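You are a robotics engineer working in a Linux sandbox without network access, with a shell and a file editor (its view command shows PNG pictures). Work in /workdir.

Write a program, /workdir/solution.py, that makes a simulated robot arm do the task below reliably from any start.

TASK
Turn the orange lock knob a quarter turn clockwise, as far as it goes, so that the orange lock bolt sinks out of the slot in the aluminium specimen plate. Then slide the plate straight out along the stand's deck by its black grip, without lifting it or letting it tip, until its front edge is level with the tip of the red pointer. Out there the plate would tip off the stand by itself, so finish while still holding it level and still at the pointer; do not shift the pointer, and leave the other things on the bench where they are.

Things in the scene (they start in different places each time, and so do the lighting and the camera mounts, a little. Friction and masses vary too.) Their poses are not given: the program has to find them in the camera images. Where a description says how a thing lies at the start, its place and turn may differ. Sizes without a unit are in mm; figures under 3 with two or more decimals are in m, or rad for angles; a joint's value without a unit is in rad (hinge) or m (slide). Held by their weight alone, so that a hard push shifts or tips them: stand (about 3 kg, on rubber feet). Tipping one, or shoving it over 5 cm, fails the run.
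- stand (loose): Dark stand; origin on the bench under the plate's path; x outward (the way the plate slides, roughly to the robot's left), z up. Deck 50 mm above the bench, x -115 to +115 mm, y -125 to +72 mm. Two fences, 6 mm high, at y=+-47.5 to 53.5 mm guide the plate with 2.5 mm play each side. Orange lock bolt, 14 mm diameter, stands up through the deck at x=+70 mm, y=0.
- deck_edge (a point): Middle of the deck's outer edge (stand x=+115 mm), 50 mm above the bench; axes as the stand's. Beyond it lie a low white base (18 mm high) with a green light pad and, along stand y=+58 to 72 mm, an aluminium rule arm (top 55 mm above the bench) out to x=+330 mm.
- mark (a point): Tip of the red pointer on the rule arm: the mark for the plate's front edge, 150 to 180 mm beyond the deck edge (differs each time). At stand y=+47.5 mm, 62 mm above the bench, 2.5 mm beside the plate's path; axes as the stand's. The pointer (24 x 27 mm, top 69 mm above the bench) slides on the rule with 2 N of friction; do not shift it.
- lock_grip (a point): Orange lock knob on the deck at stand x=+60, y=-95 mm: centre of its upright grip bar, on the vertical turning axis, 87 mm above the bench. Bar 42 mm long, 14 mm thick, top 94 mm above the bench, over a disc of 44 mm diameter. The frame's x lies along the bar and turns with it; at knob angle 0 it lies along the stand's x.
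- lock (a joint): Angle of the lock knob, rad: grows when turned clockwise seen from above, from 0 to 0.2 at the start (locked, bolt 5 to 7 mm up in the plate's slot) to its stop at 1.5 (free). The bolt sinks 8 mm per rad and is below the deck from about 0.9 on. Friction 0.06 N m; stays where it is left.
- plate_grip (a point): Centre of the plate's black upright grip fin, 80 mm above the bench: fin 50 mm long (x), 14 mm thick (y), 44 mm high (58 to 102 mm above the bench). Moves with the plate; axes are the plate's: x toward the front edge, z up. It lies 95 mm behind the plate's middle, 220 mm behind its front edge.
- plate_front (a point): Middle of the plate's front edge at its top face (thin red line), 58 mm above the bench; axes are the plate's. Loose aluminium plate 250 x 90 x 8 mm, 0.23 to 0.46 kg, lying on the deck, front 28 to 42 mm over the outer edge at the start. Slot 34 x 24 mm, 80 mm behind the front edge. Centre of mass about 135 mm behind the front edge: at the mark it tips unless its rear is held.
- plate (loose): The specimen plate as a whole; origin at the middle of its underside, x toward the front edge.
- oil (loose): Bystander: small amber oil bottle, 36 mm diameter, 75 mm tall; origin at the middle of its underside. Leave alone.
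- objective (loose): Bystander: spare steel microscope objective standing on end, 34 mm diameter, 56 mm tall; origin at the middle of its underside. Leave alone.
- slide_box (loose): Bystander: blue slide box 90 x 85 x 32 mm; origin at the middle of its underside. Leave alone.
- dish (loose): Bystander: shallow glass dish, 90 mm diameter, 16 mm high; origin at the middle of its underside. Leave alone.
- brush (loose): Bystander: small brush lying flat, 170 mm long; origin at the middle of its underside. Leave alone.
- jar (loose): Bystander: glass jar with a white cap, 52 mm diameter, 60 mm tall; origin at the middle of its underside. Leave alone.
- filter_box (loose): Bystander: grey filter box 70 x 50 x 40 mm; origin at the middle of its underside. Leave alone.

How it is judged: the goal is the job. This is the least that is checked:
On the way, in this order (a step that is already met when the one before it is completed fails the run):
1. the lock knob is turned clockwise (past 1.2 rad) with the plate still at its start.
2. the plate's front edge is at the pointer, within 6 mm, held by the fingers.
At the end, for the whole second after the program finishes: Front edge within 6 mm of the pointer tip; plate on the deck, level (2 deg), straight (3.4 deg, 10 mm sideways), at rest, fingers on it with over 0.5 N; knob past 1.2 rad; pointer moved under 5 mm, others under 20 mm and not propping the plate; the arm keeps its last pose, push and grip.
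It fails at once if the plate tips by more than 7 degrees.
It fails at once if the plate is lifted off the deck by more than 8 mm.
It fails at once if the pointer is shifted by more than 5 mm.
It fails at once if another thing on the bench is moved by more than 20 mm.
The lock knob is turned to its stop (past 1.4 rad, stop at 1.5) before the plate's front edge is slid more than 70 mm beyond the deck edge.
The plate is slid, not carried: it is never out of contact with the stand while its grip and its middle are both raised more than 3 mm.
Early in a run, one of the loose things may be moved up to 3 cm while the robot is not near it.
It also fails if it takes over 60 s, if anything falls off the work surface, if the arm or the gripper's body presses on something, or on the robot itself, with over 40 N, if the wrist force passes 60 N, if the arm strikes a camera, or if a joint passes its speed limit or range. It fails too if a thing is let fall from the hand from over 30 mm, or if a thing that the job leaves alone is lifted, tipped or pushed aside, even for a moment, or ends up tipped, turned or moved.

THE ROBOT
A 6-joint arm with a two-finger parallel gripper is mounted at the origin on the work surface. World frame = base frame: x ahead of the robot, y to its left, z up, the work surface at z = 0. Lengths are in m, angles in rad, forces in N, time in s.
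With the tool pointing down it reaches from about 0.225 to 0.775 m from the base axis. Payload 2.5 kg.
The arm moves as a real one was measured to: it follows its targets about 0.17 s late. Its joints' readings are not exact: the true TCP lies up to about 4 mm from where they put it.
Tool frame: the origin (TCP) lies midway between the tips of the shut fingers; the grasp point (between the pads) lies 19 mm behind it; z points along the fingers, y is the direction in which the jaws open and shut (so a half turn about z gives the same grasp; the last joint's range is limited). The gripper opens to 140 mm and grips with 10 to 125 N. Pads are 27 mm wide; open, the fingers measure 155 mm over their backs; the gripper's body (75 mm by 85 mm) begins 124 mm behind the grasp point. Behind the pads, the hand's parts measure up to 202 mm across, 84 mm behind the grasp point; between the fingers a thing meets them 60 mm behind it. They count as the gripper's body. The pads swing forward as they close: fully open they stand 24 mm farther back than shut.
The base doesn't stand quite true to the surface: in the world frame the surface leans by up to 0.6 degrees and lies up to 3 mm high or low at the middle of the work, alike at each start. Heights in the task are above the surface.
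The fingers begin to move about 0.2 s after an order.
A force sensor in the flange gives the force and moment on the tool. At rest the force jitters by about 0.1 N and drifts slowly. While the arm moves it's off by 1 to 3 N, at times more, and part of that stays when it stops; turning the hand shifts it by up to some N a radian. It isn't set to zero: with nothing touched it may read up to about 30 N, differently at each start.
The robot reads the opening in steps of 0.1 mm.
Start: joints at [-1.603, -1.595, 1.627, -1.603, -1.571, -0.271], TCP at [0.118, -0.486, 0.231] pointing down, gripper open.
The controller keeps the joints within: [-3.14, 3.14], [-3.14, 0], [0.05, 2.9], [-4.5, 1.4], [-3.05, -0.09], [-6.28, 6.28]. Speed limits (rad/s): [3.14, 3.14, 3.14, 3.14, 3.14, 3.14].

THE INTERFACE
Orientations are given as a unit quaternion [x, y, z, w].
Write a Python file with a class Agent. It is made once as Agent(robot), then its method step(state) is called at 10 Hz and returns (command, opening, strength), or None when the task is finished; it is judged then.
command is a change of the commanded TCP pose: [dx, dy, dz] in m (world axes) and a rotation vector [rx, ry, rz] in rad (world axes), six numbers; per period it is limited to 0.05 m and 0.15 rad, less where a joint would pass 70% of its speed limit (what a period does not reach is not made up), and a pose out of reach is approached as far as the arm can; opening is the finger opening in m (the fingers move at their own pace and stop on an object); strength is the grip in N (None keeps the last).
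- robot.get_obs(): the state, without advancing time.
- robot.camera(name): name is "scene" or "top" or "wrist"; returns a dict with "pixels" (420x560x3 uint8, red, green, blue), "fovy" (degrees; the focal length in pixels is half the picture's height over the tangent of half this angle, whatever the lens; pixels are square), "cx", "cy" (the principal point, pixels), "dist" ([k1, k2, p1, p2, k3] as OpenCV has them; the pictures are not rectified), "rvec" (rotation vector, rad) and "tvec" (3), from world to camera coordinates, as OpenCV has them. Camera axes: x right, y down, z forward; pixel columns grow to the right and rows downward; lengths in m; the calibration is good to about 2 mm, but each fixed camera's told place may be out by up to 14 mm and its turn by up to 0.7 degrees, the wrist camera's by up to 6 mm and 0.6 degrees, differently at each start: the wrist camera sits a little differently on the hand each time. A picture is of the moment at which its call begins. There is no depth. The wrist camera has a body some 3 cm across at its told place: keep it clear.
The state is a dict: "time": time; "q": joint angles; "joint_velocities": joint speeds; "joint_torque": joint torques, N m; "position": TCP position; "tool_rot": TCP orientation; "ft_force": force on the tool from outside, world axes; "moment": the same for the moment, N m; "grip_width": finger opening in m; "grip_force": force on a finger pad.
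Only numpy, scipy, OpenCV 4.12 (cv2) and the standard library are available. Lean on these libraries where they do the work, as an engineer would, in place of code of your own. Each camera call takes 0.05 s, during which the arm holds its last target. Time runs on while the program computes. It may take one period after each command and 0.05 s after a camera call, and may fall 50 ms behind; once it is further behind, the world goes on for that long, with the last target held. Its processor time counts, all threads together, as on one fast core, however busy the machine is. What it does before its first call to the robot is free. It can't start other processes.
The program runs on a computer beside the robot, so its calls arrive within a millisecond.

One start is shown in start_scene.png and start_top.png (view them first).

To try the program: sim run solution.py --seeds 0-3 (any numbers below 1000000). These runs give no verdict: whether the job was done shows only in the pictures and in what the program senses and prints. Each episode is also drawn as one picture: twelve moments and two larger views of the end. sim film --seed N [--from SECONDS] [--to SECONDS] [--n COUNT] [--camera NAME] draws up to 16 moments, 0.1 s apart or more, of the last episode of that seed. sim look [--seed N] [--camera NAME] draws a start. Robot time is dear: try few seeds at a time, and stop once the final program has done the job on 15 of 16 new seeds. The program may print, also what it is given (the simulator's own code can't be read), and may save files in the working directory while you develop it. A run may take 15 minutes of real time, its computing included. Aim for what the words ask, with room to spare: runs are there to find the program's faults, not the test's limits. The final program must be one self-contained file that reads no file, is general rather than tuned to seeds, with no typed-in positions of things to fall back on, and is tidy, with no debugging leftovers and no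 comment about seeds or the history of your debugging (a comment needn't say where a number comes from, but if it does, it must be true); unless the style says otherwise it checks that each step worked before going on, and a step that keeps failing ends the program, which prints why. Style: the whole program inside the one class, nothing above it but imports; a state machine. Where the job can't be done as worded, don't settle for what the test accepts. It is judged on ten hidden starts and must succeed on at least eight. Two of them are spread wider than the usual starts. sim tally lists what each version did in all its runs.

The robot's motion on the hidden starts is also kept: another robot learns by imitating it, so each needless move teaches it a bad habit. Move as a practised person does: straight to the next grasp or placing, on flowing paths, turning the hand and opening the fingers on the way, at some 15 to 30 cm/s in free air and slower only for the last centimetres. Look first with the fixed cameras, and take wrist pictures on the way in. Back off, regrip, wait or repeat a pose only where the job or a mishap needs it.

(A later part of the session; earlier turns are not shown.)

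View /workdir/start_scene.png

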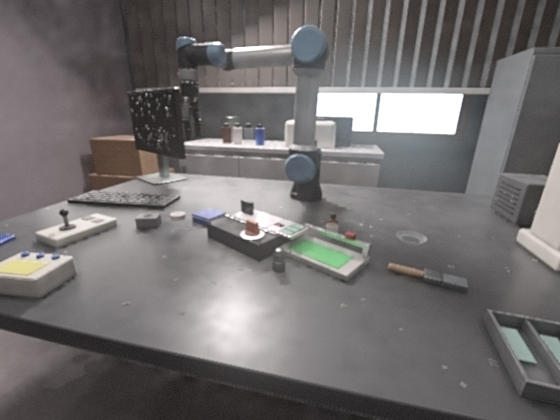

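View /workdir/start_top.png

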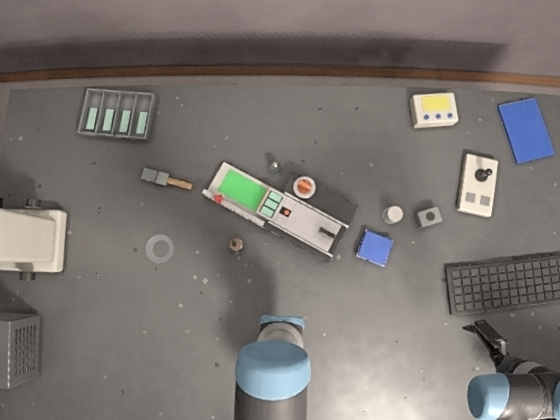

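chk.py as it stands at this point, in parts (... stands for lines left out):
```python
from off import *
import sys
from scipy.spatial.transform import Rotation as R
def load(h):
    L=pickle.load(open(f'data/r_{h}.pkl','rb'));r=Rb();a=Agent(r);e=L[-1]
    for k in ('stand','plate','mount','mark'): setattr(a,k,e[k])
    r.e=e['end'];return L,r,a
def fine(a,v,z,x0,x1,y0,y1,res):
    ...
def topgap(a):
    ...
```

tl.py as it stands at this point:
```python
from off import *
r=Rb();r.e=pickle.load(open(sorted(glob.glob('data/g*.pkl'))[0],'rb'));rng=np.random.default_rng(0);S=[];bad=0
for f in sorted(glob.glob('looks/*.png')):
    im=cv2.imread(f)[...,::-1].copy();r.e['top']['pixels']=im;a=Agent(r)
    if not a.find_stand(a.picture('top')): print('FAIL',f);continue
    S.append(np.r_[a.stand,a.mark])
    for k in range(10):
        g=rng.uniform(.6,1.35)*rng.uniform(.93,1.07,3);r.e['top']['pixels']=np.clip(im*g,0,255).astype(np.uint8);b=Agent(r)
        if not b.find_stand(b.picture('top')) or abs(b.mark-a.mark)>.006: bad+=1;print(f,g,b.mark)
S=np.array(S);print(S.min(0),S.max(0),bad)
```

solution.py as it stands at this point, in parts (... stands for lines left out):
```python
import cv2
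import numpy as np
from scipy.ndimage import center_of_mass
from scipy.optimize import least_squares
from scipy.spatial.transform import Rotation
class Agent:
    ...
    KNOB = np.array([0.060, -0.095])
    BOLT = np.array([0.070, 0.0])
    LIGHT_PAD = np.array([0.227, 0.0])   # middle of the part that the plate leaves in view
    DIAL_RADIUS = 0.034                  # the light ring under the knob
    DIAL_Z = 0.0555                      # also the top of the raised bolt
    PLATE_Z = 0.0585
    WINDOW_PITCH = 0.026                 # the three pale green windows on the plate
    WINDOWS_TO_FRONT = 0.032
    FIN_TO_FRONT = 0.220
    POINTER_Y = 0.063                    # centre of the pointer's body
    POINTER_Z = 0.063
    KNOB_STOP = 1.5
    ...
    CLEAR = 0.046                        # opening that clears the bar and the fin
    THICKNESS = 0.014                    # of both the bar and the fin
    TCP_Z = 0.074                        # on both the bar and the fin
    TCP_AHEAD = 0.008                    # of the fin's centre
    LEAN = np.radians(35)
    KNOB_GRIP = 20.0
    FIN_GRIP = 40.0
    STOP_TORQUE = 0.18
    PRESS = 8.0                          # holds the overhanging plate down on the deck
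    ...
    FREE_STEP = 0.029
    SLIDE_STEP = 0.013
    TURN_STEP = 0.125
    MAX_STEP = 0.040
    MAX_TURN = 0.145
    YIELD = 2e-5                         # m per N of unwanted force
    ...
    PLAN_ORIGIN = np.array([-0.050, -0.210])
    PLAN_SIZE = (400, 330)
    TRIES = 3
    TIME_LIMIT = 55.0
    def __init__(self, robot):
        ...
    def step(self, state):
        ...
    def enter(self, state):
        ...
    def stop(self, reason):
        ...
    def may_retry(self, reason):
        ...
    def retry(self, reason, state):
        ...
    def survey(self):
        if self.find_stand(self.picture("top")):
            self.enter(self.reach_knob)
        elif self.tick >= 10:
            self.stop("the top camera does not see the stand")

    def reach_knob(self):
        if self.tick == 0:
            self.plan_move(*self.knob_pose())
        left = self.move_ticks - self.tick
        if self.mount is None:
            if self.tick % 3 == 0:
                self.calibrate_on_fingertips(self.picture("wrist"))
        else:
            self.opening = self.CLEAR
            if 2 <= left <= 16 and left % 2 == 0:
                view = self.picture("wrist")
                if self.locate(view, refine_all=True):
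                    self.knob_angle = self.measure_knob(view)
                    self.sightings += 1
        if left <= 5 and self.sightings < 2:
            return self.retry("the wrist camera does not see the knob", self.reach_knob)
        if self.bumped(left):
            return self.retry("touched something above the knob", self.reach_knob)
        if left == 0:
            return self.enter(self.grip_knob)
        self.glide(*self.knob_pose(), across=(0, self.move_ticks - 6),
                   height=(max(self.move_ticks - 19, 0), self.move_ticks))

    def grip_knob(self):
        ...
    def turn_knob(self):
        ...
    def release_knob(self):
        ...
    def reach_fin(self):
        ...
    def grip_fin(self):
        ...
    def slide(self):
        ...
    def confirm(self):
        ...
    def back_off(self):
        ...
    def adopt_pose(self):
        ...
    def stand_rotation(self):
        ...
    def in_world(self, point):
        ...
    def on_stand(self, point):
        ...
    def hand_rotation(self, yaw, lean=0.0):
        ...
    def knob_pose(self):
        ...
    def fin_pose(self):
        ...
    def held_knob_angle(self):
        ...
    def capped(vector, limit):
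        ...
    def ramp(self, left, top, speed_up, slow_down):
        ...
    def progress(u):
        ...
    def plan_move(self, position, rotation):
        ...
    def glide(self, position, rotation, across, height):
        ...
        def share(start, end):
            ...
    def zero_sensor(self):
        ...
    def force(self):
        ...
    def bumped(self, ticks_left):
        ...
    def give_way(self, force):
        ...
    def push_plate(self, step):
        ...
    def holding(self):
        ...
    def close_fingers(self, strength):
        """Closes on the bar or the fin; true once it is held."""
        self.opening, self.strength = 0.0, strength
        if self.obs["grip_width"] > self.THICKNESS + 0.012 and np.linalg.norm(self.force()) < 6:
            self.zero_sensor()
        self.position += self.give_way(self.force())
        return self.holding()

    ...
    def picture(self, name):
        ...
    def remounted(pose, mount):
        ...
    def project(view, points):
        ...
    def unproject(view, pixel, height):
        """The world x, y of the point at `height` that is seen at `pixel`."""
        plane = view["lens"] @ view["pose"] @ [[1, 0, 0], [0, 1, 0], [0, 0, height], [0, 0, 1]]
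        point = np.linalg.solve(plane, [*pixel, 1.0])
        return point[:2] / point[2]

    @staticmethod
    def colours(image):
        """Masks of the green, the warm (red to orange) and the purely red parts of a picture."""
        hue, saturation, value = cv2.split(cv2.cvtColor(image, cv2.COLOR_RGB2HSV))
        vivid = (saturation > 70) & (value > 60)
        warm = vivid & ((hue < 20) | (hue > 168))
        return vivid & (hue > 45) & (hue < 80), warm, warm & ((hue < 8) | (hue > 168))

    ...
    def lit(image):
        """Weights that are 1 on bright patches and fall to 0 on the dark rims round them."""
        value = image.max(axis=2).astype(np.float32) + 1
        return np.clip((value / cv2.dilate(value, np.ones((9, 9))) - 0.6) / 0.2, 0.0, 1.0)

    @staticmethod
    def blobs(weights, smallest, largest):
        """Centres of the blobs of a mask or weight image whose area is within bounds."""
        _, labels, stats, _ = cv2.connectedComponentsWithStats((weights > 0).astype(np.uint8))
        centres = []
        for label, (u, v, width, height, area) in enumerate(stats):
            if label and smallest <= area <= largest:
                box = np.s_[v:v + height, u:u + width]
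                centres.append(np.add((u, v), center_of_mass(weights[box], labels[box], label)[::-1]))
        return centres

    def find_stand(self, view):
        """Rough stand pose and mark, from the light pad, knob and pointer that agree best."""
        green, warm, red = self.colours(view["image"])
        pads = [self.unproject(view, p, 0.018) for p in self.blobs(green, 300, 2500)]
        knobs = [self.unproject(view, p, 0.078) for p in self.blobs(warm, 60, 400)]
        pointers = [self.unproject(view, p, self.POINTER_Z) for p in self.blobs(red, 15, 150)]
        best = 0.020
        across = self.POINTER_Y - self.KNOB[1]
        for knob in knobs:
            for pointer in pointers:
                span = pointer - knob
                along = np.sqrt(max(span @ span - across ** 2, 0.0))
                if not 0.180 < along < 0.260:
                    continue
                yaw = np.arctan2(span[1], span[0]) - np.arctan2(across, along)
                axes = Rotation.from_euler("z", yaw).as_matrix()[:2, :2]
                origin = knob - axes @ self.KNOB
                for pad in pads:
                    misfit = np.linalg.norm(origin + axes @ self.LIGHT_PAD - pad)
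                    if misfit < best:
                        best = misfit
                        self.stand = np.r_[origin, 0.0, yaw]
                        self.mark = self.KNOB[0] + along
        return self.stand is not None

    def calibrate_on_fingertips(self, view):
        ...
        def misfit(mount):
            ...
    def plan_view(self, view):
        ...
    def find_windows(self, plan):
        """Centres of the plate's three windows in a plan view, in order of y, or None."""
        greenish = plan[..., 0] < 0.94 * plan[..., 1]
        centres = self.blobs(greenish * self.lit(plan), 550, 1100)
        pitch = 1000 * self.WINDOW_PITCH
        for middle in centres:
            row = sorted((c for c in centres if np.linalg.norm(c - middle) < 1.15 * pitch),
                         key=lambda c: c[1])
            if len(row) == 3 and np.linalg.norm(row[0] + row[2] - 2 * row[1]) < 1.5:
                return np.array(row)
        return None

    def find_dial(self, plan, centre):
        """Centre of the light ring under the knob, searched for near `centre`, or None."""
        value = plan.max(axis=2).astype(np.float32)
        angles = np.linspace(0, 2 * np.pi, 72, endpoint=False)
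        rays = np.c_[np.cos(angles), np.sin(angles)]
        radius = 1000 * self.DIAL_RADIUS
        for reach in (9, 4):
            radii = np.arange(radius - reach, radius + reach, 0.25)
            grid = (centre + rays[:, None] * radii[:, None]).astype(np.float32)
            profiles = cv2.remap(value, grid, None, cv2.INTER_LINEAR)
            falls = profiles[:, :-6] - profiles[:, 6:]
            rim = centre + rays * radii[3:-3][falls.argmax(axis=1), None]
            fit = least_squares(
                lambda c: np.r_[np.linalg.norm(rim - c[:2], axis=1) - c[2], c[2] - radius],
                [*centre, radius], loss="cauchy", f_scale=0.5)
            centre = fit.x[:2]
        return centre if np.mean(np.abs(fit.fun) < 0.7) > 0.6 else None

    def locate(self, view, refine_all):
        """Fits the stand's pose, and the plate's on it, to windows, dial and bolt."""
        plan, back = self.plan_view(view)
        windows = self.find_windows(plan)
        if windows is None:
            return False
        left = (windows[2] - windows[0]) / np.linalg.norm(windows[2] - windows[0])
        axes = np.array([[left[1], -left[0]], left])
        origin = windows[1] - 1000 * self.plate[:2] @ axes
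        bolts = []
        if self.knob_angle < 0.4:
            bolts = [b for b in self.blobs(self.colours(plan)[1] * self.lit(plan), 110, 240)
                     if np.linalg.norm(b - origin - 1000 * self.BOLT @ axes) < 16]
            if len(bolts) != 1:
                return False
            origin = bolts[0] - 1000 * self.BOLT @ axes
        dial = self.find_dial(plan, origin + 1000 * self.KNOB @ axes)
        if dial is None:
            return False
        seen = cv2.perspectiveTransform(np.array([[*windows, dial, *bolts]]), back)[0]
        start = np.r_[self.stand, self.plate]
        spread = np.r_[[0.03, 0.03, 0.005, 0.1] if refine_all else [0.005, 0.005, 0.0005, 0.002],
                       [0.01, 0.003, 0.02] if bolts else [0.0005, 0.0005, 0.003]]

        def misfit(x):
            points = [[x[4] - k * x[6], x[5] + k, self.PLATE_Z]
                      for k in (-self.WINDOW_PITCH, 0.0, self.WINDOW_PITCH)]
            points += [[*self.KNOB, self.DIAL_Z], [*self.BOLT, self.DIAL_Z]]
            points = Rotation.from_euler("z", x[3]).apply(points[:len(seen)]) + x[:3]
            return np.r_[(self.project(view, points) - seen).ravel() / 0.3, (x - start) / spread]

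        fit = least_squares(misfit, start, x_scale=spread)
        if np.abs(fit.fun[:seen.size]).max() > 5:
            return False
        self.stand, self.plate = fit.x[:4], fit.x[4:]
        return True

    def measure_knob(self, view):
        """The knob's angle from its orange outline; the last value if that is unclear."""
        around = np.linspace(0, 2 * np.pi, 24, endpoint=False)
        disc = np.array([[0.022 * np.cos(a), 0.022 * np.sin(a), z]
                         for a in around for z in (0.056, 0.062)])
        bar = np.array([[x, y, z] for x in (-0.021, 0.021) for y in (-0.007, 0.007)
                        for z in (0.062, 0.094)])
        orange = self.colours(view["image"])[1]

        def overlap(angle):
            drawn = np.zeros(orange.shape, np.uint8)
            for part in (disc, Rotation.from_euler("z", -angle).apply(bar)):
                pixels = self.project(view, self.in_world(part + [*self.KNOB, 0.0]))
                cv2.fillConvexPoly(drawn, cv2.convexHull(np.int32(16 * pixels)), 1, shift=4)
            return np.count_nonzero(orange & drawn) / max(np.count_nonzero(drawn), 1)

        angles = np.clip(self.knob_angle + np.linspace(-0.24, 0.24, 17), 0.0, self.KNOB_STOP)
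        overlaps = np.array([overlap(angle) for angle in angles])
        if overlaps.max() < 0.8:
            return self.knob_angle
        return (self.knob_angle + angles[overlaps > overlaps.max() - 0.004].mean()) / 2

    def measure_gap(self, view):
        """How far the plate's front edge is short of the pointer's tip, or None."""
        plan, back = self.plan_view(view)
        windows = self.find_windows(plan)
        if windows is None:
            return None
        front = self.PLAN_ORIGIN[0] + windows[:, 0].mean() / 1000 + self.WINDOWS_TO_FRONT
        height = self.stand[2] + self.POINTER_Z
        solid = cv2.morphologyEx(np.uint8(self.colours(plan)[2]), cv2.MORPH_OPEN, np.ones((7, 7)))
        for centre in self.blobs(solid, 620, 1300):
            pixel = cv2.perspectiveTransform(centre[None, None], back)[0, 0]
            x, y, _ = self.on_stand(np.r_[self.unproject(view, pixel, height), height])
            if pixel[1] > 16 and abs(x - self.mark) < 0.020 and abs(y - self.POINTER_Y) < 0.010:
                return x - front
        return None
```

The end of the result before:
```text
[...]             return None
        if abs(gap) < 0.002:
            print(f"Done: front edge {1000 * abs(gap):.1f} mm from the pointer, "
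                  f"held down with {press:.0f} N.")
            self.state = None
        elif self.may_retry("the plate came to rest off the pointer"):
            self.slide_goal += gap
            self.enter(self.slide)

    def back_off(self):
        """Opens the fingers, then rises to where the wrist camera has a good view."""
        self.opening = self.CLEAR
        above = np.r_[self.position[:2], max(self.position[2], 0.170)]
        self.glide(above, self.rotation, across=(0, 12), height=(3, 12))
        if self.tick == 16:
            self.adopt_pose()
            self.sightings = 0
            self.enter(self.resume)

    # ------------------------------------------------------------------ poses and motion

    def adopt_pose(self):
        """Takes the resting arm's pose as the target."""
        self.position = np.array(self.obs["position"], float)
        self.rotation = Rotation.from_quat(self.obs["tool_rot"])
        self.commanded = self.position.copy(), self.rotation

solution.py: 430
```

```bash
cd /workdir; python3 - <<'E'
s=open('solution.py').read()
def rep(a,b):
    global s
    assert a in s,a
    s=s.replace(a,b)
rep('''        if self.obs["grip_width"] > self.THICKNESS + 0.012 and np.linalg.norm(self.force()) < 6:
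''','''        if self.obs["grip_width"] > self.CLEAR - 0.006:
''')
rep('''                centres.append(np.add((u, v), center_of_mass(weights[box], labels[box], label)[::-1]))
''','''                row, column = center_of_mass(weights[box], labels[box], label)
                centres.append(np.array([u + column, v + row]))
''')
open('solution.py','w').write(s)
E
sim run solution.py --seeds 2000-2007 | tee f1.txt
```

```text
seed 2000: ran (11.15 s)
  peaks (forces smoothed over 0.04 s; joint_speed as a share of its limit): {'wrist_N': 1.49, 'joint_speed': 0.19}
  printed:
    Trying again: the wrist camera does not see the knob.
    Trying again: the wrist camera does not see the knob.
    Stopped in reach_knob: the wrist camera does not see the knob, 3 times.
seed 2001: ran (12.5 s)
  peaks (forces smoothed over 0.04 s; joint_speed as a share of its limit): {'wrist_N': 10.71, 'joint_speed': 0.55}
  printed:
    Done: front edge 0.0 mm from the pointer, held down with 8 N.
seed 2002: ran (12.7 s)
  peaks (forces smoothed over 0.04 s; joint_speed as a share of its limit): {'wrist_N': 11.35, 'joint_speed': 0.62}
  printed:
    Done: front edge 0.6 mm from the pointer, held down with 9 N.
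seed 2003: ran (13.1 s)
  peaks (forces smoothed over 0.04 s; joint_speed as a share of its limit): {'wrist_N': 9.55, 'joint_speed': 0.55}
  printed:
    Done: front edge 0.0 mm from the pointer, held down with 8 N.
seed 2004: ran (12.9 s)
  peaks (forces smoothed over 0.04 s; joint_speed as a share of its limit): {'wrist_N': 11.72, 'joint_speed': 0.58}
  printed:
    Done: front edge 0.1 mm from the pointer, held down with 9 N.
seed 2005: ran (12.55 s)
  peaks (forces smoothed over 0.04 s; joint_speed as a share of its limit): {'wrist_N': 10.83, 'joint_speed': 0.57}
  printed:
    Done: front edge 0.4 mm from the pointer, held down with 8 N.
seed 2006: ran (12.6 s)
  peaks (forces smoothed over 0.04 s; joint_speed as a share of its limit): {'wrist_N': 12.43, 'joint_speed': 0.62}
  printed:
    Done: front edge 0.2 mm from the pointer, held down with 8 N.
seed 2007: ran (12.6 s)
  peaks (forces smoothed over 0.04 s; joint_speed as a share of its limit): {'wrist_N': 15.98, 'joint_speed': 0.58}
  printed:
    Done: front edge 0.3 mm from the pointer, held down with 8 N.
seed 2000 drawn, picture: /workdir/pics/film_31_2000.png
seed 2001 drawn, picture: /workdir/pics/film_31_2001.png
seed 2002 drawn, picture: /workdir/pics/film_31_2002.png
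seed 2003 drawn, picture: /workdir/pics/film_31_2003.png
seed 2004 drawn, picture: /workdir/pics/film_31_2004.png
seed 2005 drawn, picture: /workdir/pics/film_31_2005.png
seed 2006 drawn, picture: /workdir/pics/film_31_2006.png
seed 2007 drawn, picture: /workdir/pics/film_31_2007.png
8 run
```

```bash
cd /workdir; cat solution.py wrap.txt > dev.py; sim run dev.py --seeds 2000 | tee o2.txt; cat > dbg.py <<'E'
from chk import *
L,r,a=load(sys.argv[1]);I=[];print(a.mount,a.stand)
for e in [e for e in L if 'wrist' in e][2:10]:
    r.e=e
    for k in ('stand','plate','knob_angle'): setattr(a,k,e['pre'][k])
    v=a.picture('wrist');p,_=a.plan_view(v);w=a.find_windows(p)
    st=lambda m:[int(k) for k in cv2.connectedComponentsWithStats((m>0).astype(np.uint8))[2][1:,4] if k>60]
    g=(p[...,0]<.94*p[...,1])*a.lit(p);o=a.colours(p)[1]*a.lit(p)
    print(w is not None,st(g),st(o),a.find_dial(p,(a.KNOB-a.PLAN_ORIGIN)*1000),a.locate(v,True))
    I.append(np.vstack([cv2.resize(v['image'],(400,300)),p,np.dstack([o*255,g*255,g*0]).astype(np.uint8)]))
cv2.imwrite('pics/W.png',np.hstack(I[1:8:2])[...,::-1])
E
python3 dbg.py $(awk '/log/{print $2}' o2.txt)
```

View /workdir/pics/W.png

```text
seed 2000: ran (11.3 s)
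  peaks (forces smoothed over 0.04 s; joint_speed as a share of its limit): {'wrist_N': 1.49, 'joint_speed': 0.19}
  printed:
    Trying again: the wrist camera does not see the knob.
    Trying again: the wrist camera does not see the knob.
    Stopped in reach_knob: the wrist camera does not see the knob, 3 times.
    log 8f29ff
seed 2000 drawn, picture: /workdir/pics/film_32_2000.png
1 run
[-0.0013  0.0013 -0.0013  0.0032] [ 0.5264 -0.104   0.0042  1.0982]
True [118, 967, 2797, 846, 901] [706, 221, 87] None False
False [225, 3596, 2614] [1649, 91, 91] [107.2895 112.0556] False
False [1198, 3603, 3555, 65] [1527, 77] [107.3966 112.6869] False
False [406, 99, 5545, 3227] [1519, 133] [107.1699 113.2384] False
False [422, 7404, 3058, 375] [1536, 159] [107.0217 113.6773] False
False [80, 658, 7961, 1010, 847, 995, 487] [1515, 102] [106.7339 113.9303] False
True [929, 9928, 1024, 856, 897, 493] [1491, 116] [107.0518 113.8826] True
True [865, 9442, 982, 838, 912, 497] [1463, 107] [110.579  115.3236] False
```

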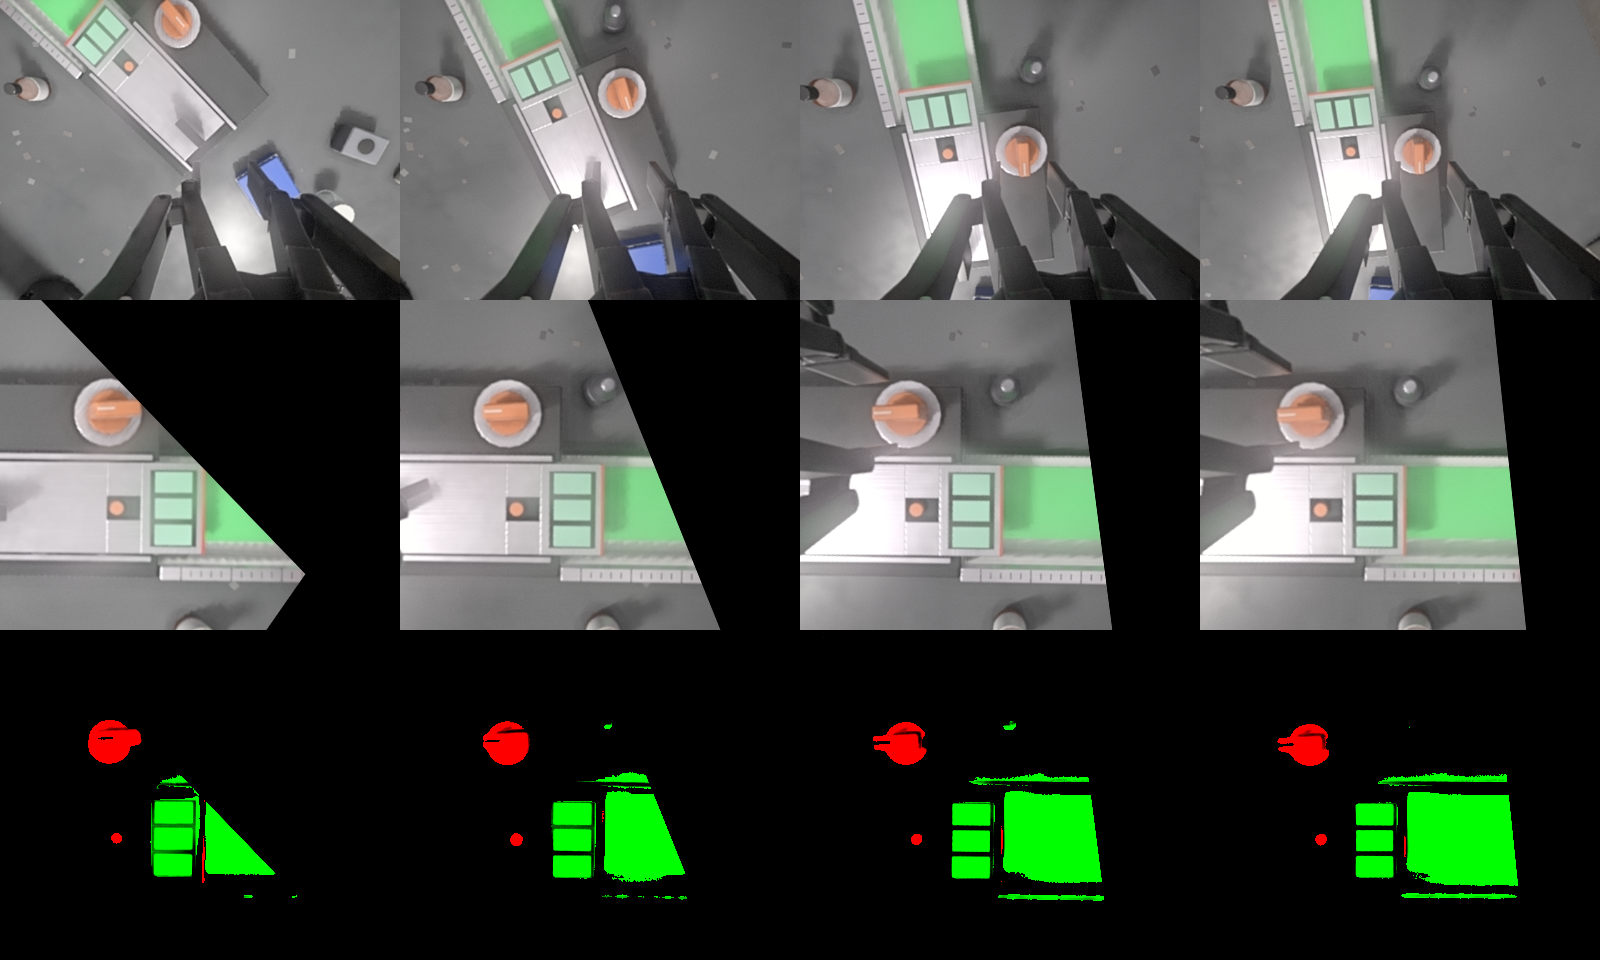

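```bash
cd /workdir; python3 - <<'E'
s=open('solution.py').read()
def rep(a,b):
    global s
    assert a in s,a
    s=s.replace(a,b)
rep('''    def colours(image):''','''    def colours(image, least_saturation):''')
rep("(saturation > 70)","(saturation > least_saturation)")
rep('''        value = image.max(axis=2).astype(np.float32) + 1
        return np.clip((value / cv2.dilate(value, np.ones((9, 9))) - 0.6) / 0.2, 0.0, 1.0)
''','''        value = image.max(axis=2).astype(np.float32)
        high, low = cv2.dilate(value, np.ones((9, 9))), cv2.erode(value, np.ones((9, 9)))
        return np.clip((0.55 - (high - value) / np.maximum(high - low, 35)) / 0.25, 0.0, 1.0)
''')
rep('''        if self.find_stand(self.picture("top")):
''','''        view = self.picture("top")
        if any(self.find_stand(view, saturation) for saturation in (70, 50, 35)):
''')
rep("def find_stand(self, view):","def find_stand(self, view, saturation):")
rep('''red = self.colours(view["image"])''','''red = self.colours(view["image"], saturation)''')
rep('''            bolts = [b for b in self.blobs(self.colours(plan)[1] * self.lit(plan), 110, 240)
''','''            bolts = [b for b in self.blobs(self.colours(plan, 25)[1] * self.lit(plan), 110, 240)
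''')
rep('''orange = self.colours(view["image"])[1]''','''orange = self.colours(view["image"], 50)[1]''')
rep("plan[..., 0] < 0.94 * plan[..., 1]","plan[..., 0] < 0.96 * plan[..., 1]")
rep("self.sightings < 2","not self.sightings")
rep('''        solid = cv2.morphologyEx(np.uint8(self.colours(plan)[2]), cv2.MORPH_OPEN, np.ones((7, 7)))
        for centre in self.blobs(solid, 620, 1300):
''','''        u, v = np.int32(1000 * ([self.mark, self.POINTER_Y] - self.PLAN_ORIGIN))
        middle = cv2.cvtColor(plan[v - 5:v + 6, u - 8:u + 9], cv2.COLOR_RGB2HSV)
        red = self.colours(plan, max(0.55 * np.median(middle[..., 1]), 25))[2]
        solid = cv2.morphologyEx(np.uint8(red), cv2.MORPH_OPEN, np.ones((7, 7)))
        for centre in self.blobs(solid, 680, 1300):
''')
open('solution.py','w').write(s)
E
cat > reg.py <<'E'
from chk import *
hs=sys.argv[1:] or [f[7:13] for f in sorted(glob.glob('data/r_*.pkl'))]
augs={'none':lambda i:i,'haze.25':lambda i:i*.75+.25*235,'haze.5':lambda i:i*.5+.5*235,'dim':lambda i:i*[.52,.55,.6],'bright':lambda i:i*[1.25,1.2,1.15]}
class Au:
    def camera(s,n): c=dict(s.e[n]);c['pixels']=np.clip(s.f(c['pixels'].astype(float)),0,255).astype(np.uint8);return c
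for h in hs:
    L=pickle.load(open(f'data/r_{h}.pkl','rb'));ref=None
    for nm,f in augs.items():
        r=Au();r.f=f;a=Agent(r);r.e=L[0];v=a.picture('top')
        if not any(a.find_stand(v,s) for s in (70,50,35)): print(h,nm,'TOP FAIL');a.stand=L[0]['stand'].copy();a.mark=float(L[0]['mark'])
        ok='';G=[];prev=None
        for e in L:
            if 'wrist' not in e: continue
            r.e=e;a.obs=e['st']
            if a.mount is None: a.calibrate_on_fingertips(a.picture('wrist'));continue
            v=a.picture('wrist')
            if e['name']=='reach_knob':
                o=a.locate(v,True);ok+='.k'[o]
                if o:a.knob_angle=a.measure_knob(v)
                K=np.r_[a.in_world([.06,-.095,0])*1000,a.stand[3]*1000,a.knob_angle*100]
            elif e['name']=='reach_fin': a.knob_angle=1.5;ok+='-f'[a.locate(v,False)]
            elif len(G)<9:
                g=a.measure_gap(v);G.append(np.nan if g is None else (g+a.on_stand(e['st']['position'])[0]-a.on_stand(L[-1]['st']['position'])[0])*1000)
        if ref is None: ref=K
        np.set_printoptions(precision=1);print(h,f'{nm:8}',ok,K-ref,np.array(G))
E
python3 reg.py; sed -i "s/a.find_stand(a.picture('top'))/any(a.find_stand(a.picture('top'),s) for s in (70,50,35))/; s/b.find_stand(b.picture('top'))/any(b.find_stand(b.picture('top'),s) for s in (70,50,35))/; s/np.clip(im\*g,/np.clip(im*g*(1-k*.04)+k*.04*220,/" tl.py; python3 tl.py
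```

```text
286b9c none     kkkkkkkkff [0. 0. 0. 0. 0.] [nan nan 0.8 0.3 0.3 0.5 0.3 0.8]
286b9c haze.25  kkkkkkkkff [-0.  -0.   0.1 -0.6 -1.5] [nan nan 0.9 0.7 0.5 0.8 0.7 0.8]
286b9c haze.5   kkkkkkkkff [-0.1 -0.1  0.1 -0.2  4. ] [nan nan 1.2 0.9 0.9 0.8 0.6 1.1]
286b9c dim      kkkkkkkkff [-0.   0.  -0.1  0.4  0.8] [nan nan 0.7 0.5 0.3 0.5 0.3 0.8]
286b9c bright   kkkkkkkk-f [-0.1 -0.1 -0.5 -0.4 -2.5] [nan nan 0.8 0.5 0.2 0.5 0.5 0.8]
2e4dca none     kkkkkkkkff [0. 0. 0. 0. 0.] [nan nan 1.3 1.  1.  0.8 0.8 0.9]
2e4dca haze.25  kkkkkkkkff [-0.  -0.1  0.2 -0.2 -3.7] [nan nan 1.6 1.1 1.1 0.9 1.  1.1]
2e4dca haze.5   kkkkkkkkff [ 0.  -0.1  0.4 -0.9  2.7] [nan nan 1.6 1.3 1.3 1.1 1.2 1. ]
2e4dca dim      kkkkkkkkff [ 0.1  0.   0.2 -0.2 -1.5] [nan nan 1.3 1.2 1.  0.8 0.9 0.9]
2e4dca bright   kkkkkkkk-f [ 0.  -0.   0.  -1.2 -3.8] [nan nan 1.3 0.9 0.9 0.7 0.8 0.8]
342252 none     kkkkkkkkff [0. 0. 0. 0. 0.] [ nan  nan  0.8  0.  -0.1 -0.5  0.1 -0.4 -0.3]
342252 haze.25  kkkkkkkkff [ 0.1  0.1  0.2  1.7 -1. ] [ nan  nan  1.1  0.5 -0.  -0.5  0.  -0.2 -0.2]
342252 haze.5   kkkkkkkkff [ 0.  -0.   0.1  1.4 -7.8] [nan nan 1.3 0.5 0.5 0.2 0.6 0.2 0.3]
342252 dim      kkkkkkkkff [ 0.1 -0.1 -0.1  0.3 -0. ] [ nan  nan  1.   0.2 -0.2 -0.5  0.1 -0.3 -0.3]
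342252 bright   kkk..kk.ff [ 0.3  0.4  0.2  0.4 -0.3] [ nan  nan  1.   0.5 -0.3 -0.6  0.2 -0.4 -0.3]
3aa84b none     kkkkkkkkff [0. 0. 0. 0. 0.] [nan 1.8 1.6 1.2 0.7 0.9 0.9]
3aa84b haze.25  kkkkkkkkff [-0.1 -0.  -0.  -0.5 -1.3] [nan 2.  1.8 1.3 1.  1.2 0.9]
3aa84b haze.5   kkkkkkkkff [-0.  -0.2  0.  -1.5 -5. ] [nan 2.  1.9 1.4 1.3 1.3 1.2]
3aa84b dim      kkkkkkkkff [-0.  0. -0. -0.  1.] [nan 1.8 1.5 1.3 0.9 1.  0.9]
3aa84b bright   ....kkkk-- [-0.1 -0.  -0.2 -0.4 -0.5] [nan nan nan nan nan nan nan]
7dd6da none     kkkkkkkkff [0. 0. 0. 0. 0.] [ nan  nan -1.1 -1.1 -1.5 -1.5 -1.5 -1.4 -1.5]
7dd6da haze.25  kkkkkkkkff [-0.1 -0.1  0.1 -0.6 -1.7] [ nan  nan -1.  -1.2 -1.4 -1.4 -1.3 -1.5 -1.3]
7dd6da haze.5   kkkkkkkkff [-0.1 -0.2  0.2 -0.6 -0.3] [ nan -0.9 -1.1 -1.2 -1.3 -1.6 -1.5 -1.6 -1.4]
7dd6da dim      kkkkkkkkff [-0.1 -0.1  0.   0.3 -0.2] [ nan -1.  -1.1 -1.  -1.5 -1.5 -1.4 -1.5 -1.6]
7dd6da bright   kkkkkkkkff [-0.1 -0.1 -0.2 -0.8 -1.7] [ nan  nan -1.  -1.3 -1.4 -1.5 -1.4 -1.4 -1. ]
8f29ff none     kkkkkkkkkkkkkkkkkk [0. 0. 0. 0. 0.] []
8f29ff haze.25  kkkkkkkkkkkkkkkkkk [ 0.1 -0.1 -0.1 -0.4  0.2] []
8f29ff haze.5   kkkkkkkkkkkkkkkkkk [ 0.  -0.1  0.2 -0.7  4.5] []
8f29ff dim      kkkkkkkkkkkkkkkkkk [-0.  -0.   0.  -0.2 -2.9] []
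8f29ff bright   kkkkkkkkkkkkkkkkkk [-0.1 -0.   0.1 -0.2 -1.8] []
b9642e none     kkkkkkkkff [0. 0. 0. 0. 0.] [ nan  nan  0.6  1.   0.3  0.2  0.1 -0.  -0.1]
b9642e haze.25  kkkkkkkkff [-0.  -0.1  0.3 -0.6  0.9] [nan nan nan 1.1 0.5 0.4 0.4 0.2 0.3]
b9642e haze.5   kkkkkkkkff [-0.1 -0.2  0.3  0.3  7.5] [nan nan nan 1.3 0.6 0.7 0.5 0.4 0.6]
b9642e dim      kkkkkkkkff [ 0.1  0.   0.5 -0.7  2.5] [nan nan nan 1.2 0.5 0.5 0.2 0.4 0.4]
b9642e bright   kk.k....ff [1.4 0.  1.2 0.2 3. ] [ nan  nan  0.2  0.8  0.3 -0.1  0.  -0.3  0. ]
c3292a none     kkkkkkkkff [0. 0. 0. 0. 0.] [nan nan 0.5 0.5 0.2 0.5 0.4 0.1]
c3292a haze.25  kkkkkkkkff [-0.1 -0.1 -0.   0.2 -0.3] [nan nan 0.8 0.5 0.5 0.6 0.7 0.1]
c3292a haze.5   kkkkkkkkff [-0.1 -0.1  0.4 -0.1 -7.5] [nan nan 0.8 0.5 0.5 0.5 0.8 0.3]
c3292a dim      kkkkkkkkff [-0.  -0.  -0.1  0.1 -0.8] [nan nan 0.5 0.5 0.2 0.5 0.4 0.1]
c3292a bright   kkkkkkkkff [-0.  -0.  -0.1  0.1 -0.8] [nan nan 0.6 0.5 0.1 0.5 0.5 0. ]
d30152 none     kkkkkkkkff [0. 0. 0. 0. 0.] [nan 1.1 1.6 1.  0.5 0.5 0.5 0.7]
d30152 haze.25  kkkkkkkkff [ 0.1 -0.1 -0.  -0.8 -2.6] [nan 1.3 1.7 1.2 0.7 0.7 0.7 0.8]
d30152 haze.5   kkkkkkkkff [ 0.1 -0.2  0.  -1.9  1.6] [nan 1.1 1.6 1.2 1.  0.7 0.9 0.8]
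d30152 dim      kkkkkkkkff [ 0.1 -0.   0.2 -0.8  0.3] [nan 1.4 1.5 1.1 0.7 0.5 0.5 0.8]
d30152 bright   kkkkkkkkff [-0.  -0.1 -0.2 -0.5 -0.5] [nan nan nan 0.9 0.7 0.5 0.3 0.8]
d6d8a5 none     kkkkkkkk........ffff [0. 0. 0. 0. 0.] [nan 0.9 1.2 1.  0.5 0.4 0.9 0.8]
d6d8a5 haze.25  kkkkkkkk........ffff [-0.  -0.   0.  -0.4  1.5] [nan 1.2 1.2 0.9 0.5 0.7 0.9 0.8]
d6d8a5 haze.5   kkkkkkkk........ffff [-0.  -0.1  0.2 -0.3  9.1] [nan 1.2 1.  1.2 0.7 0.7 1.1 0.9]
d6d8a5 dim      kkkkkkkk........ffff [ 0.  -0.   0.1 -0.4  0.3] [nan 1.  0.8 1.  0.5 0.5 0.9 0.7]
d6d8a5 bright   ...kkkkk........---- [0.  0.  0.1 0.2 0.7] [nan nan nan nan nan nan nan nan]
looks/126.png [1.3775 1.354  1.2805] 0.25226573393330304
looks/134.png [1.396  1.3963 1.3225] None
[ 0.4433 -0.1739  0.      0.777   0.2594] [ 0.5544 -0.0046  0.      1.3768  0.2914] 2
```

```bash
cd /workdir; python3 - <<'E'
s=open('solution.py').read()
a=s.index("        greenish = plan");b=s.index("    def find_dial")
s=s[:a]+'''        lit = self.lit(plan)
        greenish = plan[..., 0] < 0.96 * plan[..., 1]
        framed = cv2.morphologyEx(lit, cv2.MORPH_OPEN, np.ones((5, 5)))
        pitch = 1000 * self.WINDOW_PITCH
        for weights in (greenish * lit, framed):  # glare can bleach the colour out
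            centres = self.blobs(weights, 550, 1100)
            for middle in centres:
                row = sorted((c for c in centres if np.linalg.norm(c - middle) < 1.15 * pitch),
                             key=lambda c: c[1])
                if len(row) == 3 and np.linalg.norm(row[0] + row[2] - 2 * row[1]) < 1.5:
                    return np.array(row)
        return None

'''+s[b:]
open('solution.py','w').write(s)
E
python3 reg.py | grep -E "none|bright"
```

```text
286b9c none     kkkkkkkkff [0. 0. 0. 0. 0.] [nan nan 0.8 0.3 0.3 0.5 0.3 0.8]
286b9c bright   kkkkkkkkff [-0.1 -0.1 -0.5 -0.4 -2.5] [nan nan 0.9 0.5 0.2 0.5 0.6 0.8]
2e4dca none     kkkkkkkkff [0. 0. 0. 0. 0.] [nan nan 1.3 1.  1.  0.8 0.8 0.9]
2e4dca bright   kkkkkkkkff [ 0.  -0.   0.  -1.2 -3.8] [nan nan 1.3 0.9 1.  0.6 0.8 1. ]
342252 none     kkkkkkkkff [0. 0. 0. 0. 0.] [ nan  nan  0.8  0.  -0.1 -0.5  0.1 -0.4 -0.3]
342252 bright   kkk..kk.ff [ 0.3  0.4  0.2  0.4 -0.3] [ nan  nan  1.   0.5 -0.3 -0.6  0.2 -0.4 -0.3]
3aa84b none     kkkkkkkkff [0. 0. 0. 0. 0.] [nan 1.8 1.6 1.2 0.7 0.9 0.9]
3aa84b bright   .k.kkkkk-f [-0.1 -0.1 -0.2 -0.7  0.2] [nan 1.7 1.3 1.3 0.8 0.8 0.9]
7dd6da none     kkkkkkkkff [0. 0. 0. 0. 0.] [ nan  nan -1.1 -1.1 -1.5 -1.5 -1.5 -1.4 -1.5]
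7dd6da bright   kkkkkkkkff [-0.1 -0.1 -0.2 -0.8 -1.7] [ nan  nan -1.  -1.3 -1.4 -1.5 -1.4 -1.4 -1. ]
8f29ff none     kkkkkkkkkkkkkkkkkk [0. 0. 0. 0. 0.] []
8f29ff bright   kkkkkkkkkkkkkkkkkk [-0.1 -0.   0.1 -0.2 -1.8] []
b9642e none     kkkkkkkkff [0. 0. 0. 0. 0.] [ nan  nan  0.6  1.   0.3  0.2  0.1 -0.  -0.1]
b9642e bright   kkkk....ff [1.3 0.1 0.4 0.4 2.1] [ nan  nan  0.6  0.9  0.3  0.2  0.  -0.3 -0.1]
c3292a none     kkkkkkkkff [0. 0. 0. 0. 0.] [nan nan 0.5 0.5 0.2 0.5 0.4 0.1]
c3292a bright   kkkkkkkkff [-0.  -0.  -0.1  0.1 -0.8] [nan nan 0.6 0.5 0.1 0.5 0.5 0. ]
d30152 none     kkkkkkkkff [0. 0. 0. 0. 0.] [nan 1.1 1.6 1.  0.5 0.5 0.5 0.7]
d30152 bright   kkkkkkkkff [-0.  -0.1 -0.2 -0.5 -0.5] [nan 1.  1.4 0.9 0.7 0.5 0.3 0.8]
d6d8a5 none     kkkkkkkk........ffff [0. 0. 0. 0. 0.] [nan 0.9 1.2 1.  0.5 0.4 0.9 0.8]
d6d8a5 bright   ..kkkkkk........-ff- [0.  0.  0.  0.3 0.6] [nan nan 1.  1.  0.6 0.6 1.  0.7]
```

```bash
cd /workdir; sim run solution.py --seeds 2000 | grep -v drawn; sim run solution.py --seeds 3000-3007 | tee f1.txt | grep -v drawn
```

```text
seed 2000: ran (12.75 s)
  peaks (forces smoothed over 0.04 s; joint_speed as a share of its limit): {'wrist_N': 13.9, 'joint_speed': 0.57}
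  printed:
    Done: front edge 0.5 mm from the pointer, held down with 9 N.
1 run
seed 3000: ran (12.6 s)
  peaks (forces smoothed over 0.04 s; joint_speed as a share of its limit): {'wrist_N': 11.0, 'joint_speed': 0.6}
  printed:
    Done: front edge 0.2 mm from the pointer, held down with 10 N.
seed 3001: ran (12.35 s)
  peaks (forces smoothed over 0.04 s; joint_speed as a share of its limit): {'wrist_N': 11.79, 'joint_speed': 0.56}
  printed:
    Done: front edge 1.0 mm from the pointer, held down with 8 N.
seed 3002: ran (11.95 s)
  peaks (forces smoothed over 0.04 s; joint_speed as a share of its limit): {'wrist_N': 11.53, 'joint_speed': 0.58}
  printed:
    Done: front edge 0.4 mm from the pointer, held down with 8 N.
seed 3003: ran (12.75 s)
  peaks (forces smoothed over 0.04 s; joint_speed as a share of its limit): {'wrist_N': 10.6, 'joint_speed': 0.61}
  printed:
    Done: front edge 0.3 mm from the pointer, held down with 8 N.
seed 3004: ran (12.75 s)
  peaks (forces smoothed over 0.04 s; joint_speed as a share of its limit): {'wrist_N': 11.6, 'joint_speed': 0.61}
  printed:
    Done: front edge 1.2 mm from the pointer, held down with 8 N.
seed 3005: ran (12.8 s)
  peaks (forces smoothed over 0.04 s; joint_speed as a share of its limit): {'wrist_N': 13.09, 'joint_speed': 0.59}
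  printed:
    Done: front edge 0.5 mm from the pointer, held down with 8 N.
seed 3006: ran (12.25 s)
  peaks (forces smoothed over 0.04 s; joint_speed as a share of its limit): {'wrist_N': 13.32, 'joint_speed': 0.58}
  printed:
    Done: front edge 0.5 mm from the pointer, held down with 10 N.
seed 3007: ran (12.55 s)
  peaks (forces smoothed over 0.04 s; joint_speed as a share of its limit): {'wrist_N': 11.66, 'joint_speed': 0.59}
  printed:
    Done: front edge 0.3 mm from the pointer, held down with 9 N.
8 run
```

```bash
cd /workdir; sim run solution.py --seeds 3008-3015 | tee f2.txt | grep -v drawn; python3 - <<'E'
import cv2,numpy as np,re
ps=re.findall(r'picture: (\S+)',open('/workdir/f1.txt').read()+open('/workdir/f2.txt').read())
I=[cv2.imread(p)[675:1025,150:550] for p in ps]
cv2.imwrite('/workdir/pics/W.png',np.vstack([np.hstack(I[i:i+4]) for i in range(0,16,4)]))
E
sim tally | tail -4; sim film --seed 3008 --from 5.5 --to 12.5 --n 12 --camera scene; sed -n '275,$p' solution.py | grep -n "#"; awk 'length>100' solution.py
```

View /workdir/pics/W.png

```text
seed 3008: ran (12.95 s)
  peaks (forces smoothed over 0.04 s; joint_speed as a share of its limit): {'wrist_N': 16.6, 'joint_speed': 0.58}
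  printed:
    Done: front edge 0.3 mm from the pointer, held down with 8 N.
seed 3009: ran (12.25 s)
  peaks (forces smoothed over 0.04 s; joint_speed as a share of its limit): {'wrist_N': 12.96, 'joint_speed': 0.58}
  printed:
    Done: front edge 0.4 mm from the pointer, held down with 9 N.
seed 3010: ran (12.5 s)
  peaks (forces smoothed over 0.04 s; joint_speed as a share of its limit): {'wrist_N': 11.07, 'joint_speed': 0.62}
  printed:
    Done: front edge 0.1 mm from the pointer, held down with 10 N.
seed 3011: ran (12.8 s)
  peaks (forces smoothed over 0.04 s; joint_speed as a share of its limit): {'wrist_N': 10.74, 'joint_speed': 0.59}
  printed:
    Done: front edge 0.1 mm from the pointer, held down with 9 N.
seed 3012: ran (12.35 s)
  peaks (forces smoothed over 0.04 s; joint_speed as a share of its limit): {'wrist_N': 11.41, 'joint_speed': 0.58}
  printed:
    Done: front edge 0.3 mm from the pointer, held down with 8 N.
seed 3013: ran (12.5 s)
  peaks (forces smoothed over 0.04 s; joint_speed as a share of its limit): {'wrist_N': 11.94, 'joint_speed': 0.61}
  printed:
    Done: front edge 0.3 mm from the pointer, held down with 9 N.
seed 3014: ran (12.85 s)
  peaks (forces smoothed over 0.04 s; joint_speed as a share of its limit): {'wrist_N': 11.15, 'joint_speed': 0.57}
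  printed:
    Done: front edge 0.1 mm from the pointer, held down with 9 N.
seed 3015: ran (12.45 s)
  peaks (forces smoothed over 0.04 s; joint_speed as a share of its limit): {'wrist_N': 13.54, 'joint_speed': 0.61}
  printed:
    Done: front edge 0.1 mm from the pointer, held down with 9 N.
8 run
version 6, fault.py: 1 runs, on seeds 10; peak wrist force 12 N, highest fall 0 mm, largest shift of a thing to be left alone 0 mm
version 7, solution.py: 8 runs, on seeds 2000-2007; peak wrist force 16 N, highest fall 0 mm, largest shift of a thing to be left alone 0 mm
version 8, dev.py: 1 runs, on seeds 2000; peak wrist force 2 N, highest fall 0 mm, largest shift of a thing to be left alone 0 mm
version 9, solution.py as it stands: 17 runs, on seeds 2000,3000-3015; peak wrist force 17 N, highest fall 0 mm, largest shift of a thing to be left alone 0 mm
picture: /workdir/pics/part_0_3008.png
64:    # ------------------------------------------------------------------ touch
102:    # ------------------------------------------------------------------ vision
234:        for weights in (greenish * lit, framed):  # glare can bleach the colour out
```

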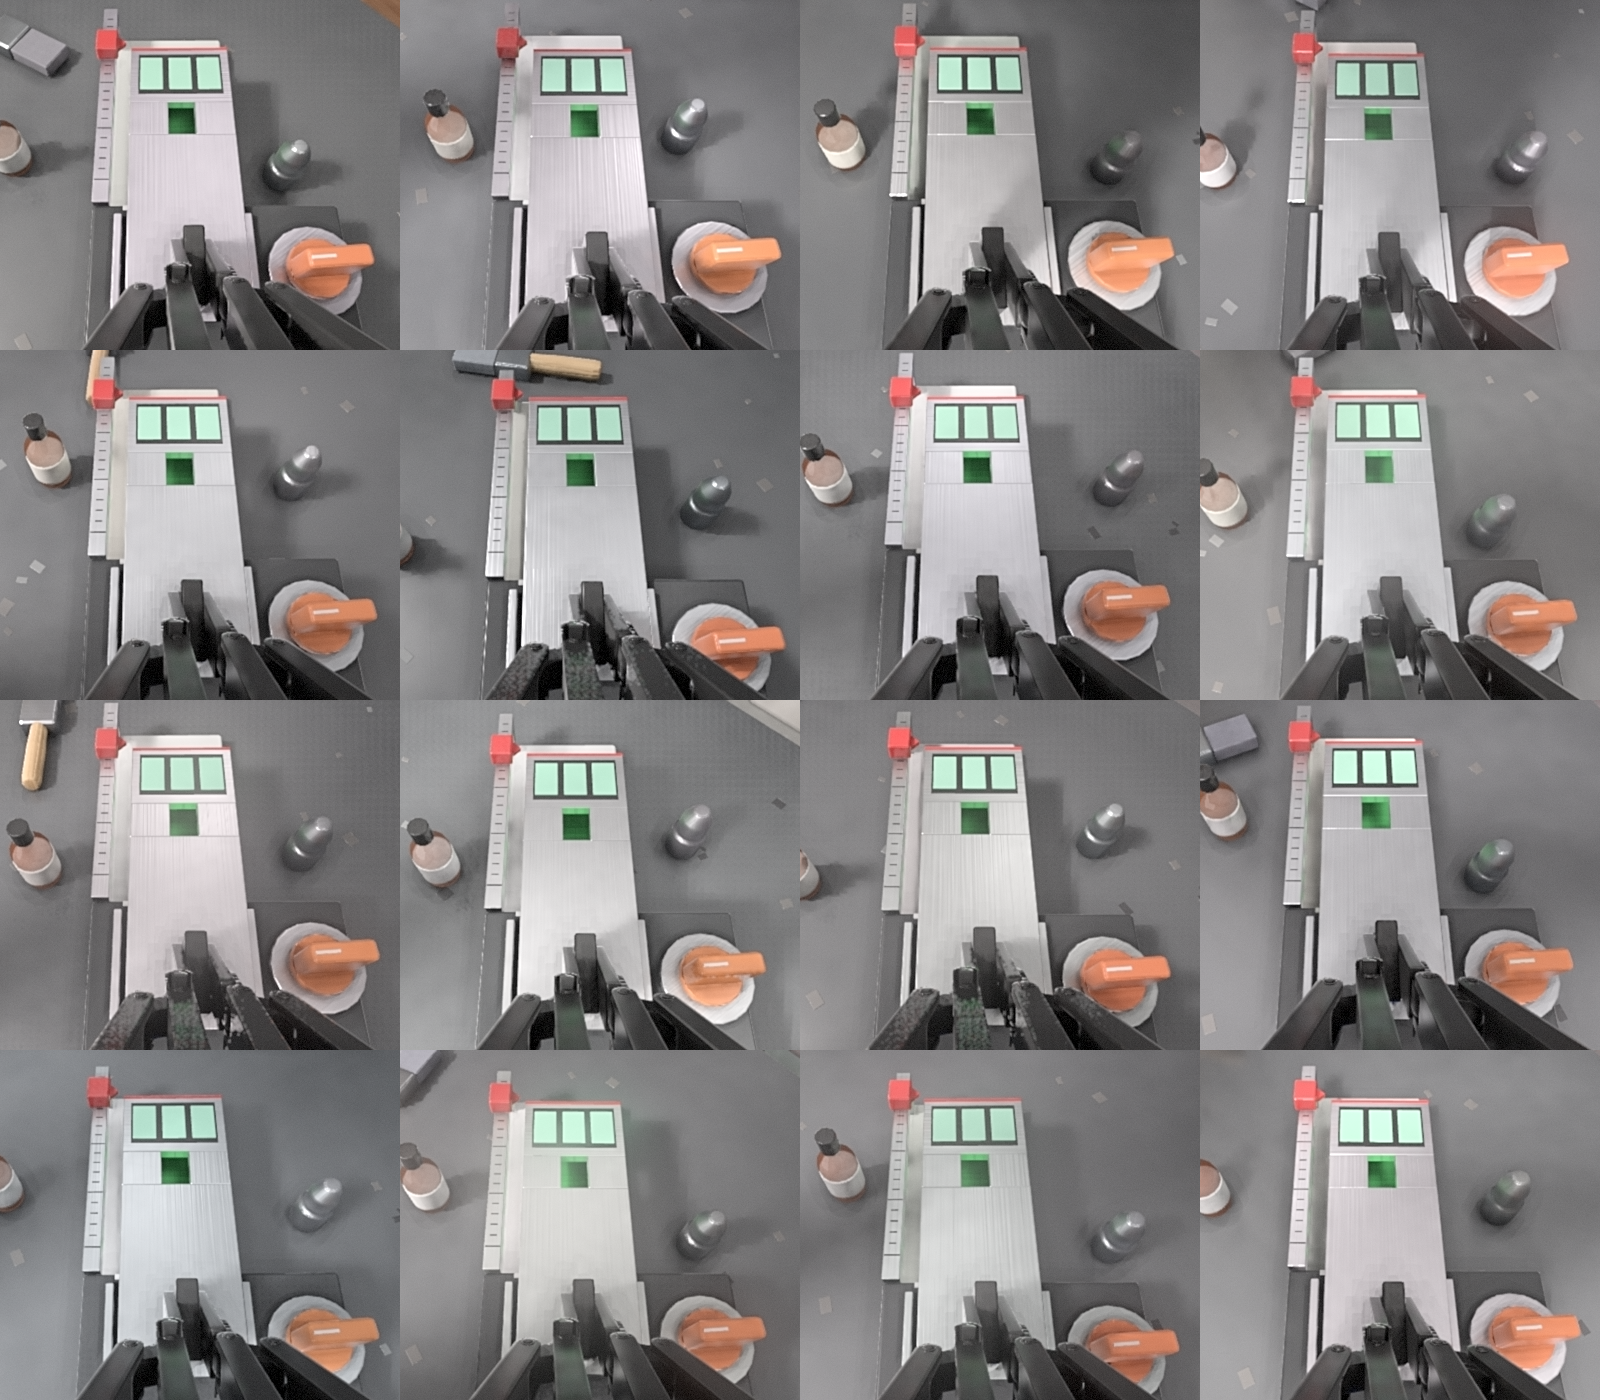

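View /workdir/pics/part_0_3008.png

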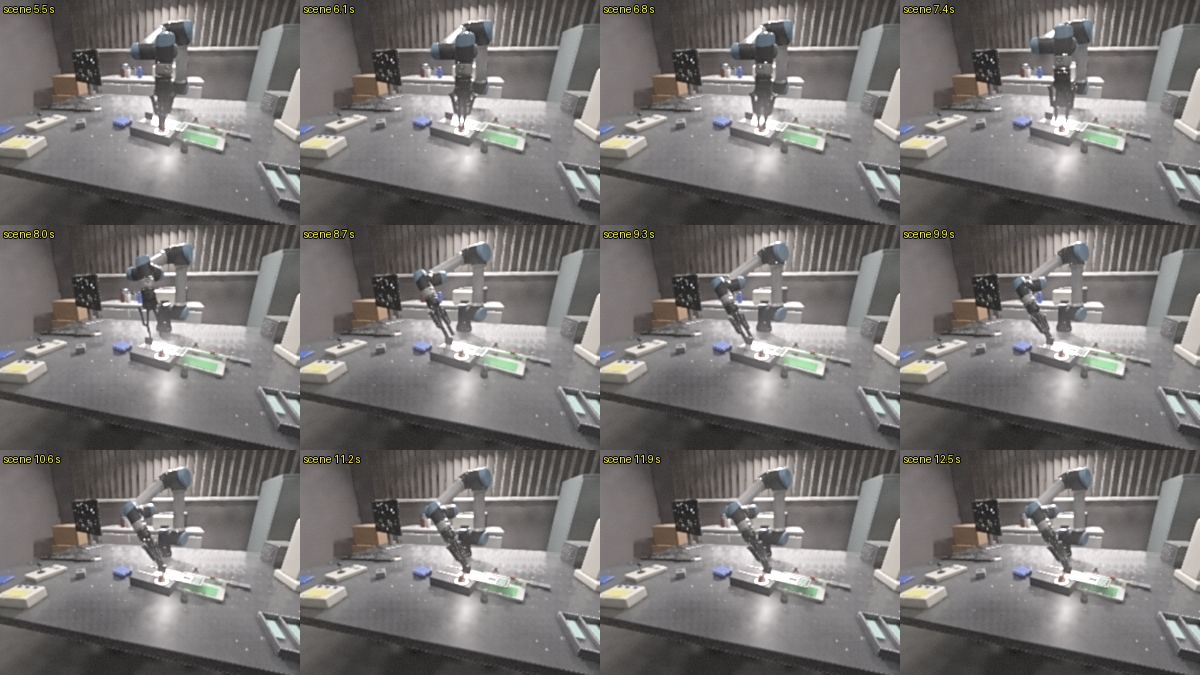

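```bash
cd /workdir; cat > tilt.py <<'E'
from chk import *
for f in sorted(glob.glob('data/r_*.pkl')):
    L,r,a=load(f[7:13])
    if L[-1]['goal'] is None: continue
    w=a.find_windows(a.plan_view(a.picture('wrist'))[0]).mean(0)[0]+a.PLAN_ORIGIN[0]*1000
    g=[e for e in L if e['name']=='grip_fin'][-1]['st']['position']
    d=(a.on_stand(L[-1]['st']['position'])-a.on_stand(g))*1000
    e=w-(a.plate[0]*1000+d[0]); print(f[7:13],'windows off by %.1f mm, as pure tilt %.2f deg; hand dz %.1f'%(e,np.degrees(e/1.0/(w-115)),d[2]))
E
python3 tilt.py; sim tally | tail -1
```

```text
286b9c windows off by 1.7 mm, as pure tilt 0.69 deg; hand dz 0.9
2e4dca windows off by 1.1 mm, as pure tilt 0.52 deg; hand dz 0.5
342252 windows off by 1.2 mm, as pure tilt 0.47 deg; hand dz 0.5
3aa84b windows off by 1.9 mm, as pure tilt 0.78 deg; hand dz 0.9
7dd6da windows off by 1.2 mm, as pure tilt 0.44 deg; hand dz 0.9
b9642e windows off by 1.2 mm, as pure tilt 0.56 deg; hand dz 0.7
c3292a windows off by 1.7 mm, as pure tilt 0.75 deg; hand dz 0.8
d30152 windows off by 1.1 mm, as pure tilt 0.42 deg; hand dz 0.4
d6d8a5 windows off by 1.0 mm, as pure tilt 0.41 deg; hand dz 0.8
version 9, solution.py as it stands: 17 runs, on seeds 2000,3000-3015; peak wrist force 17 N, highest fall 0 mm, largest shift of a thing to be left alone 0 mm
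```

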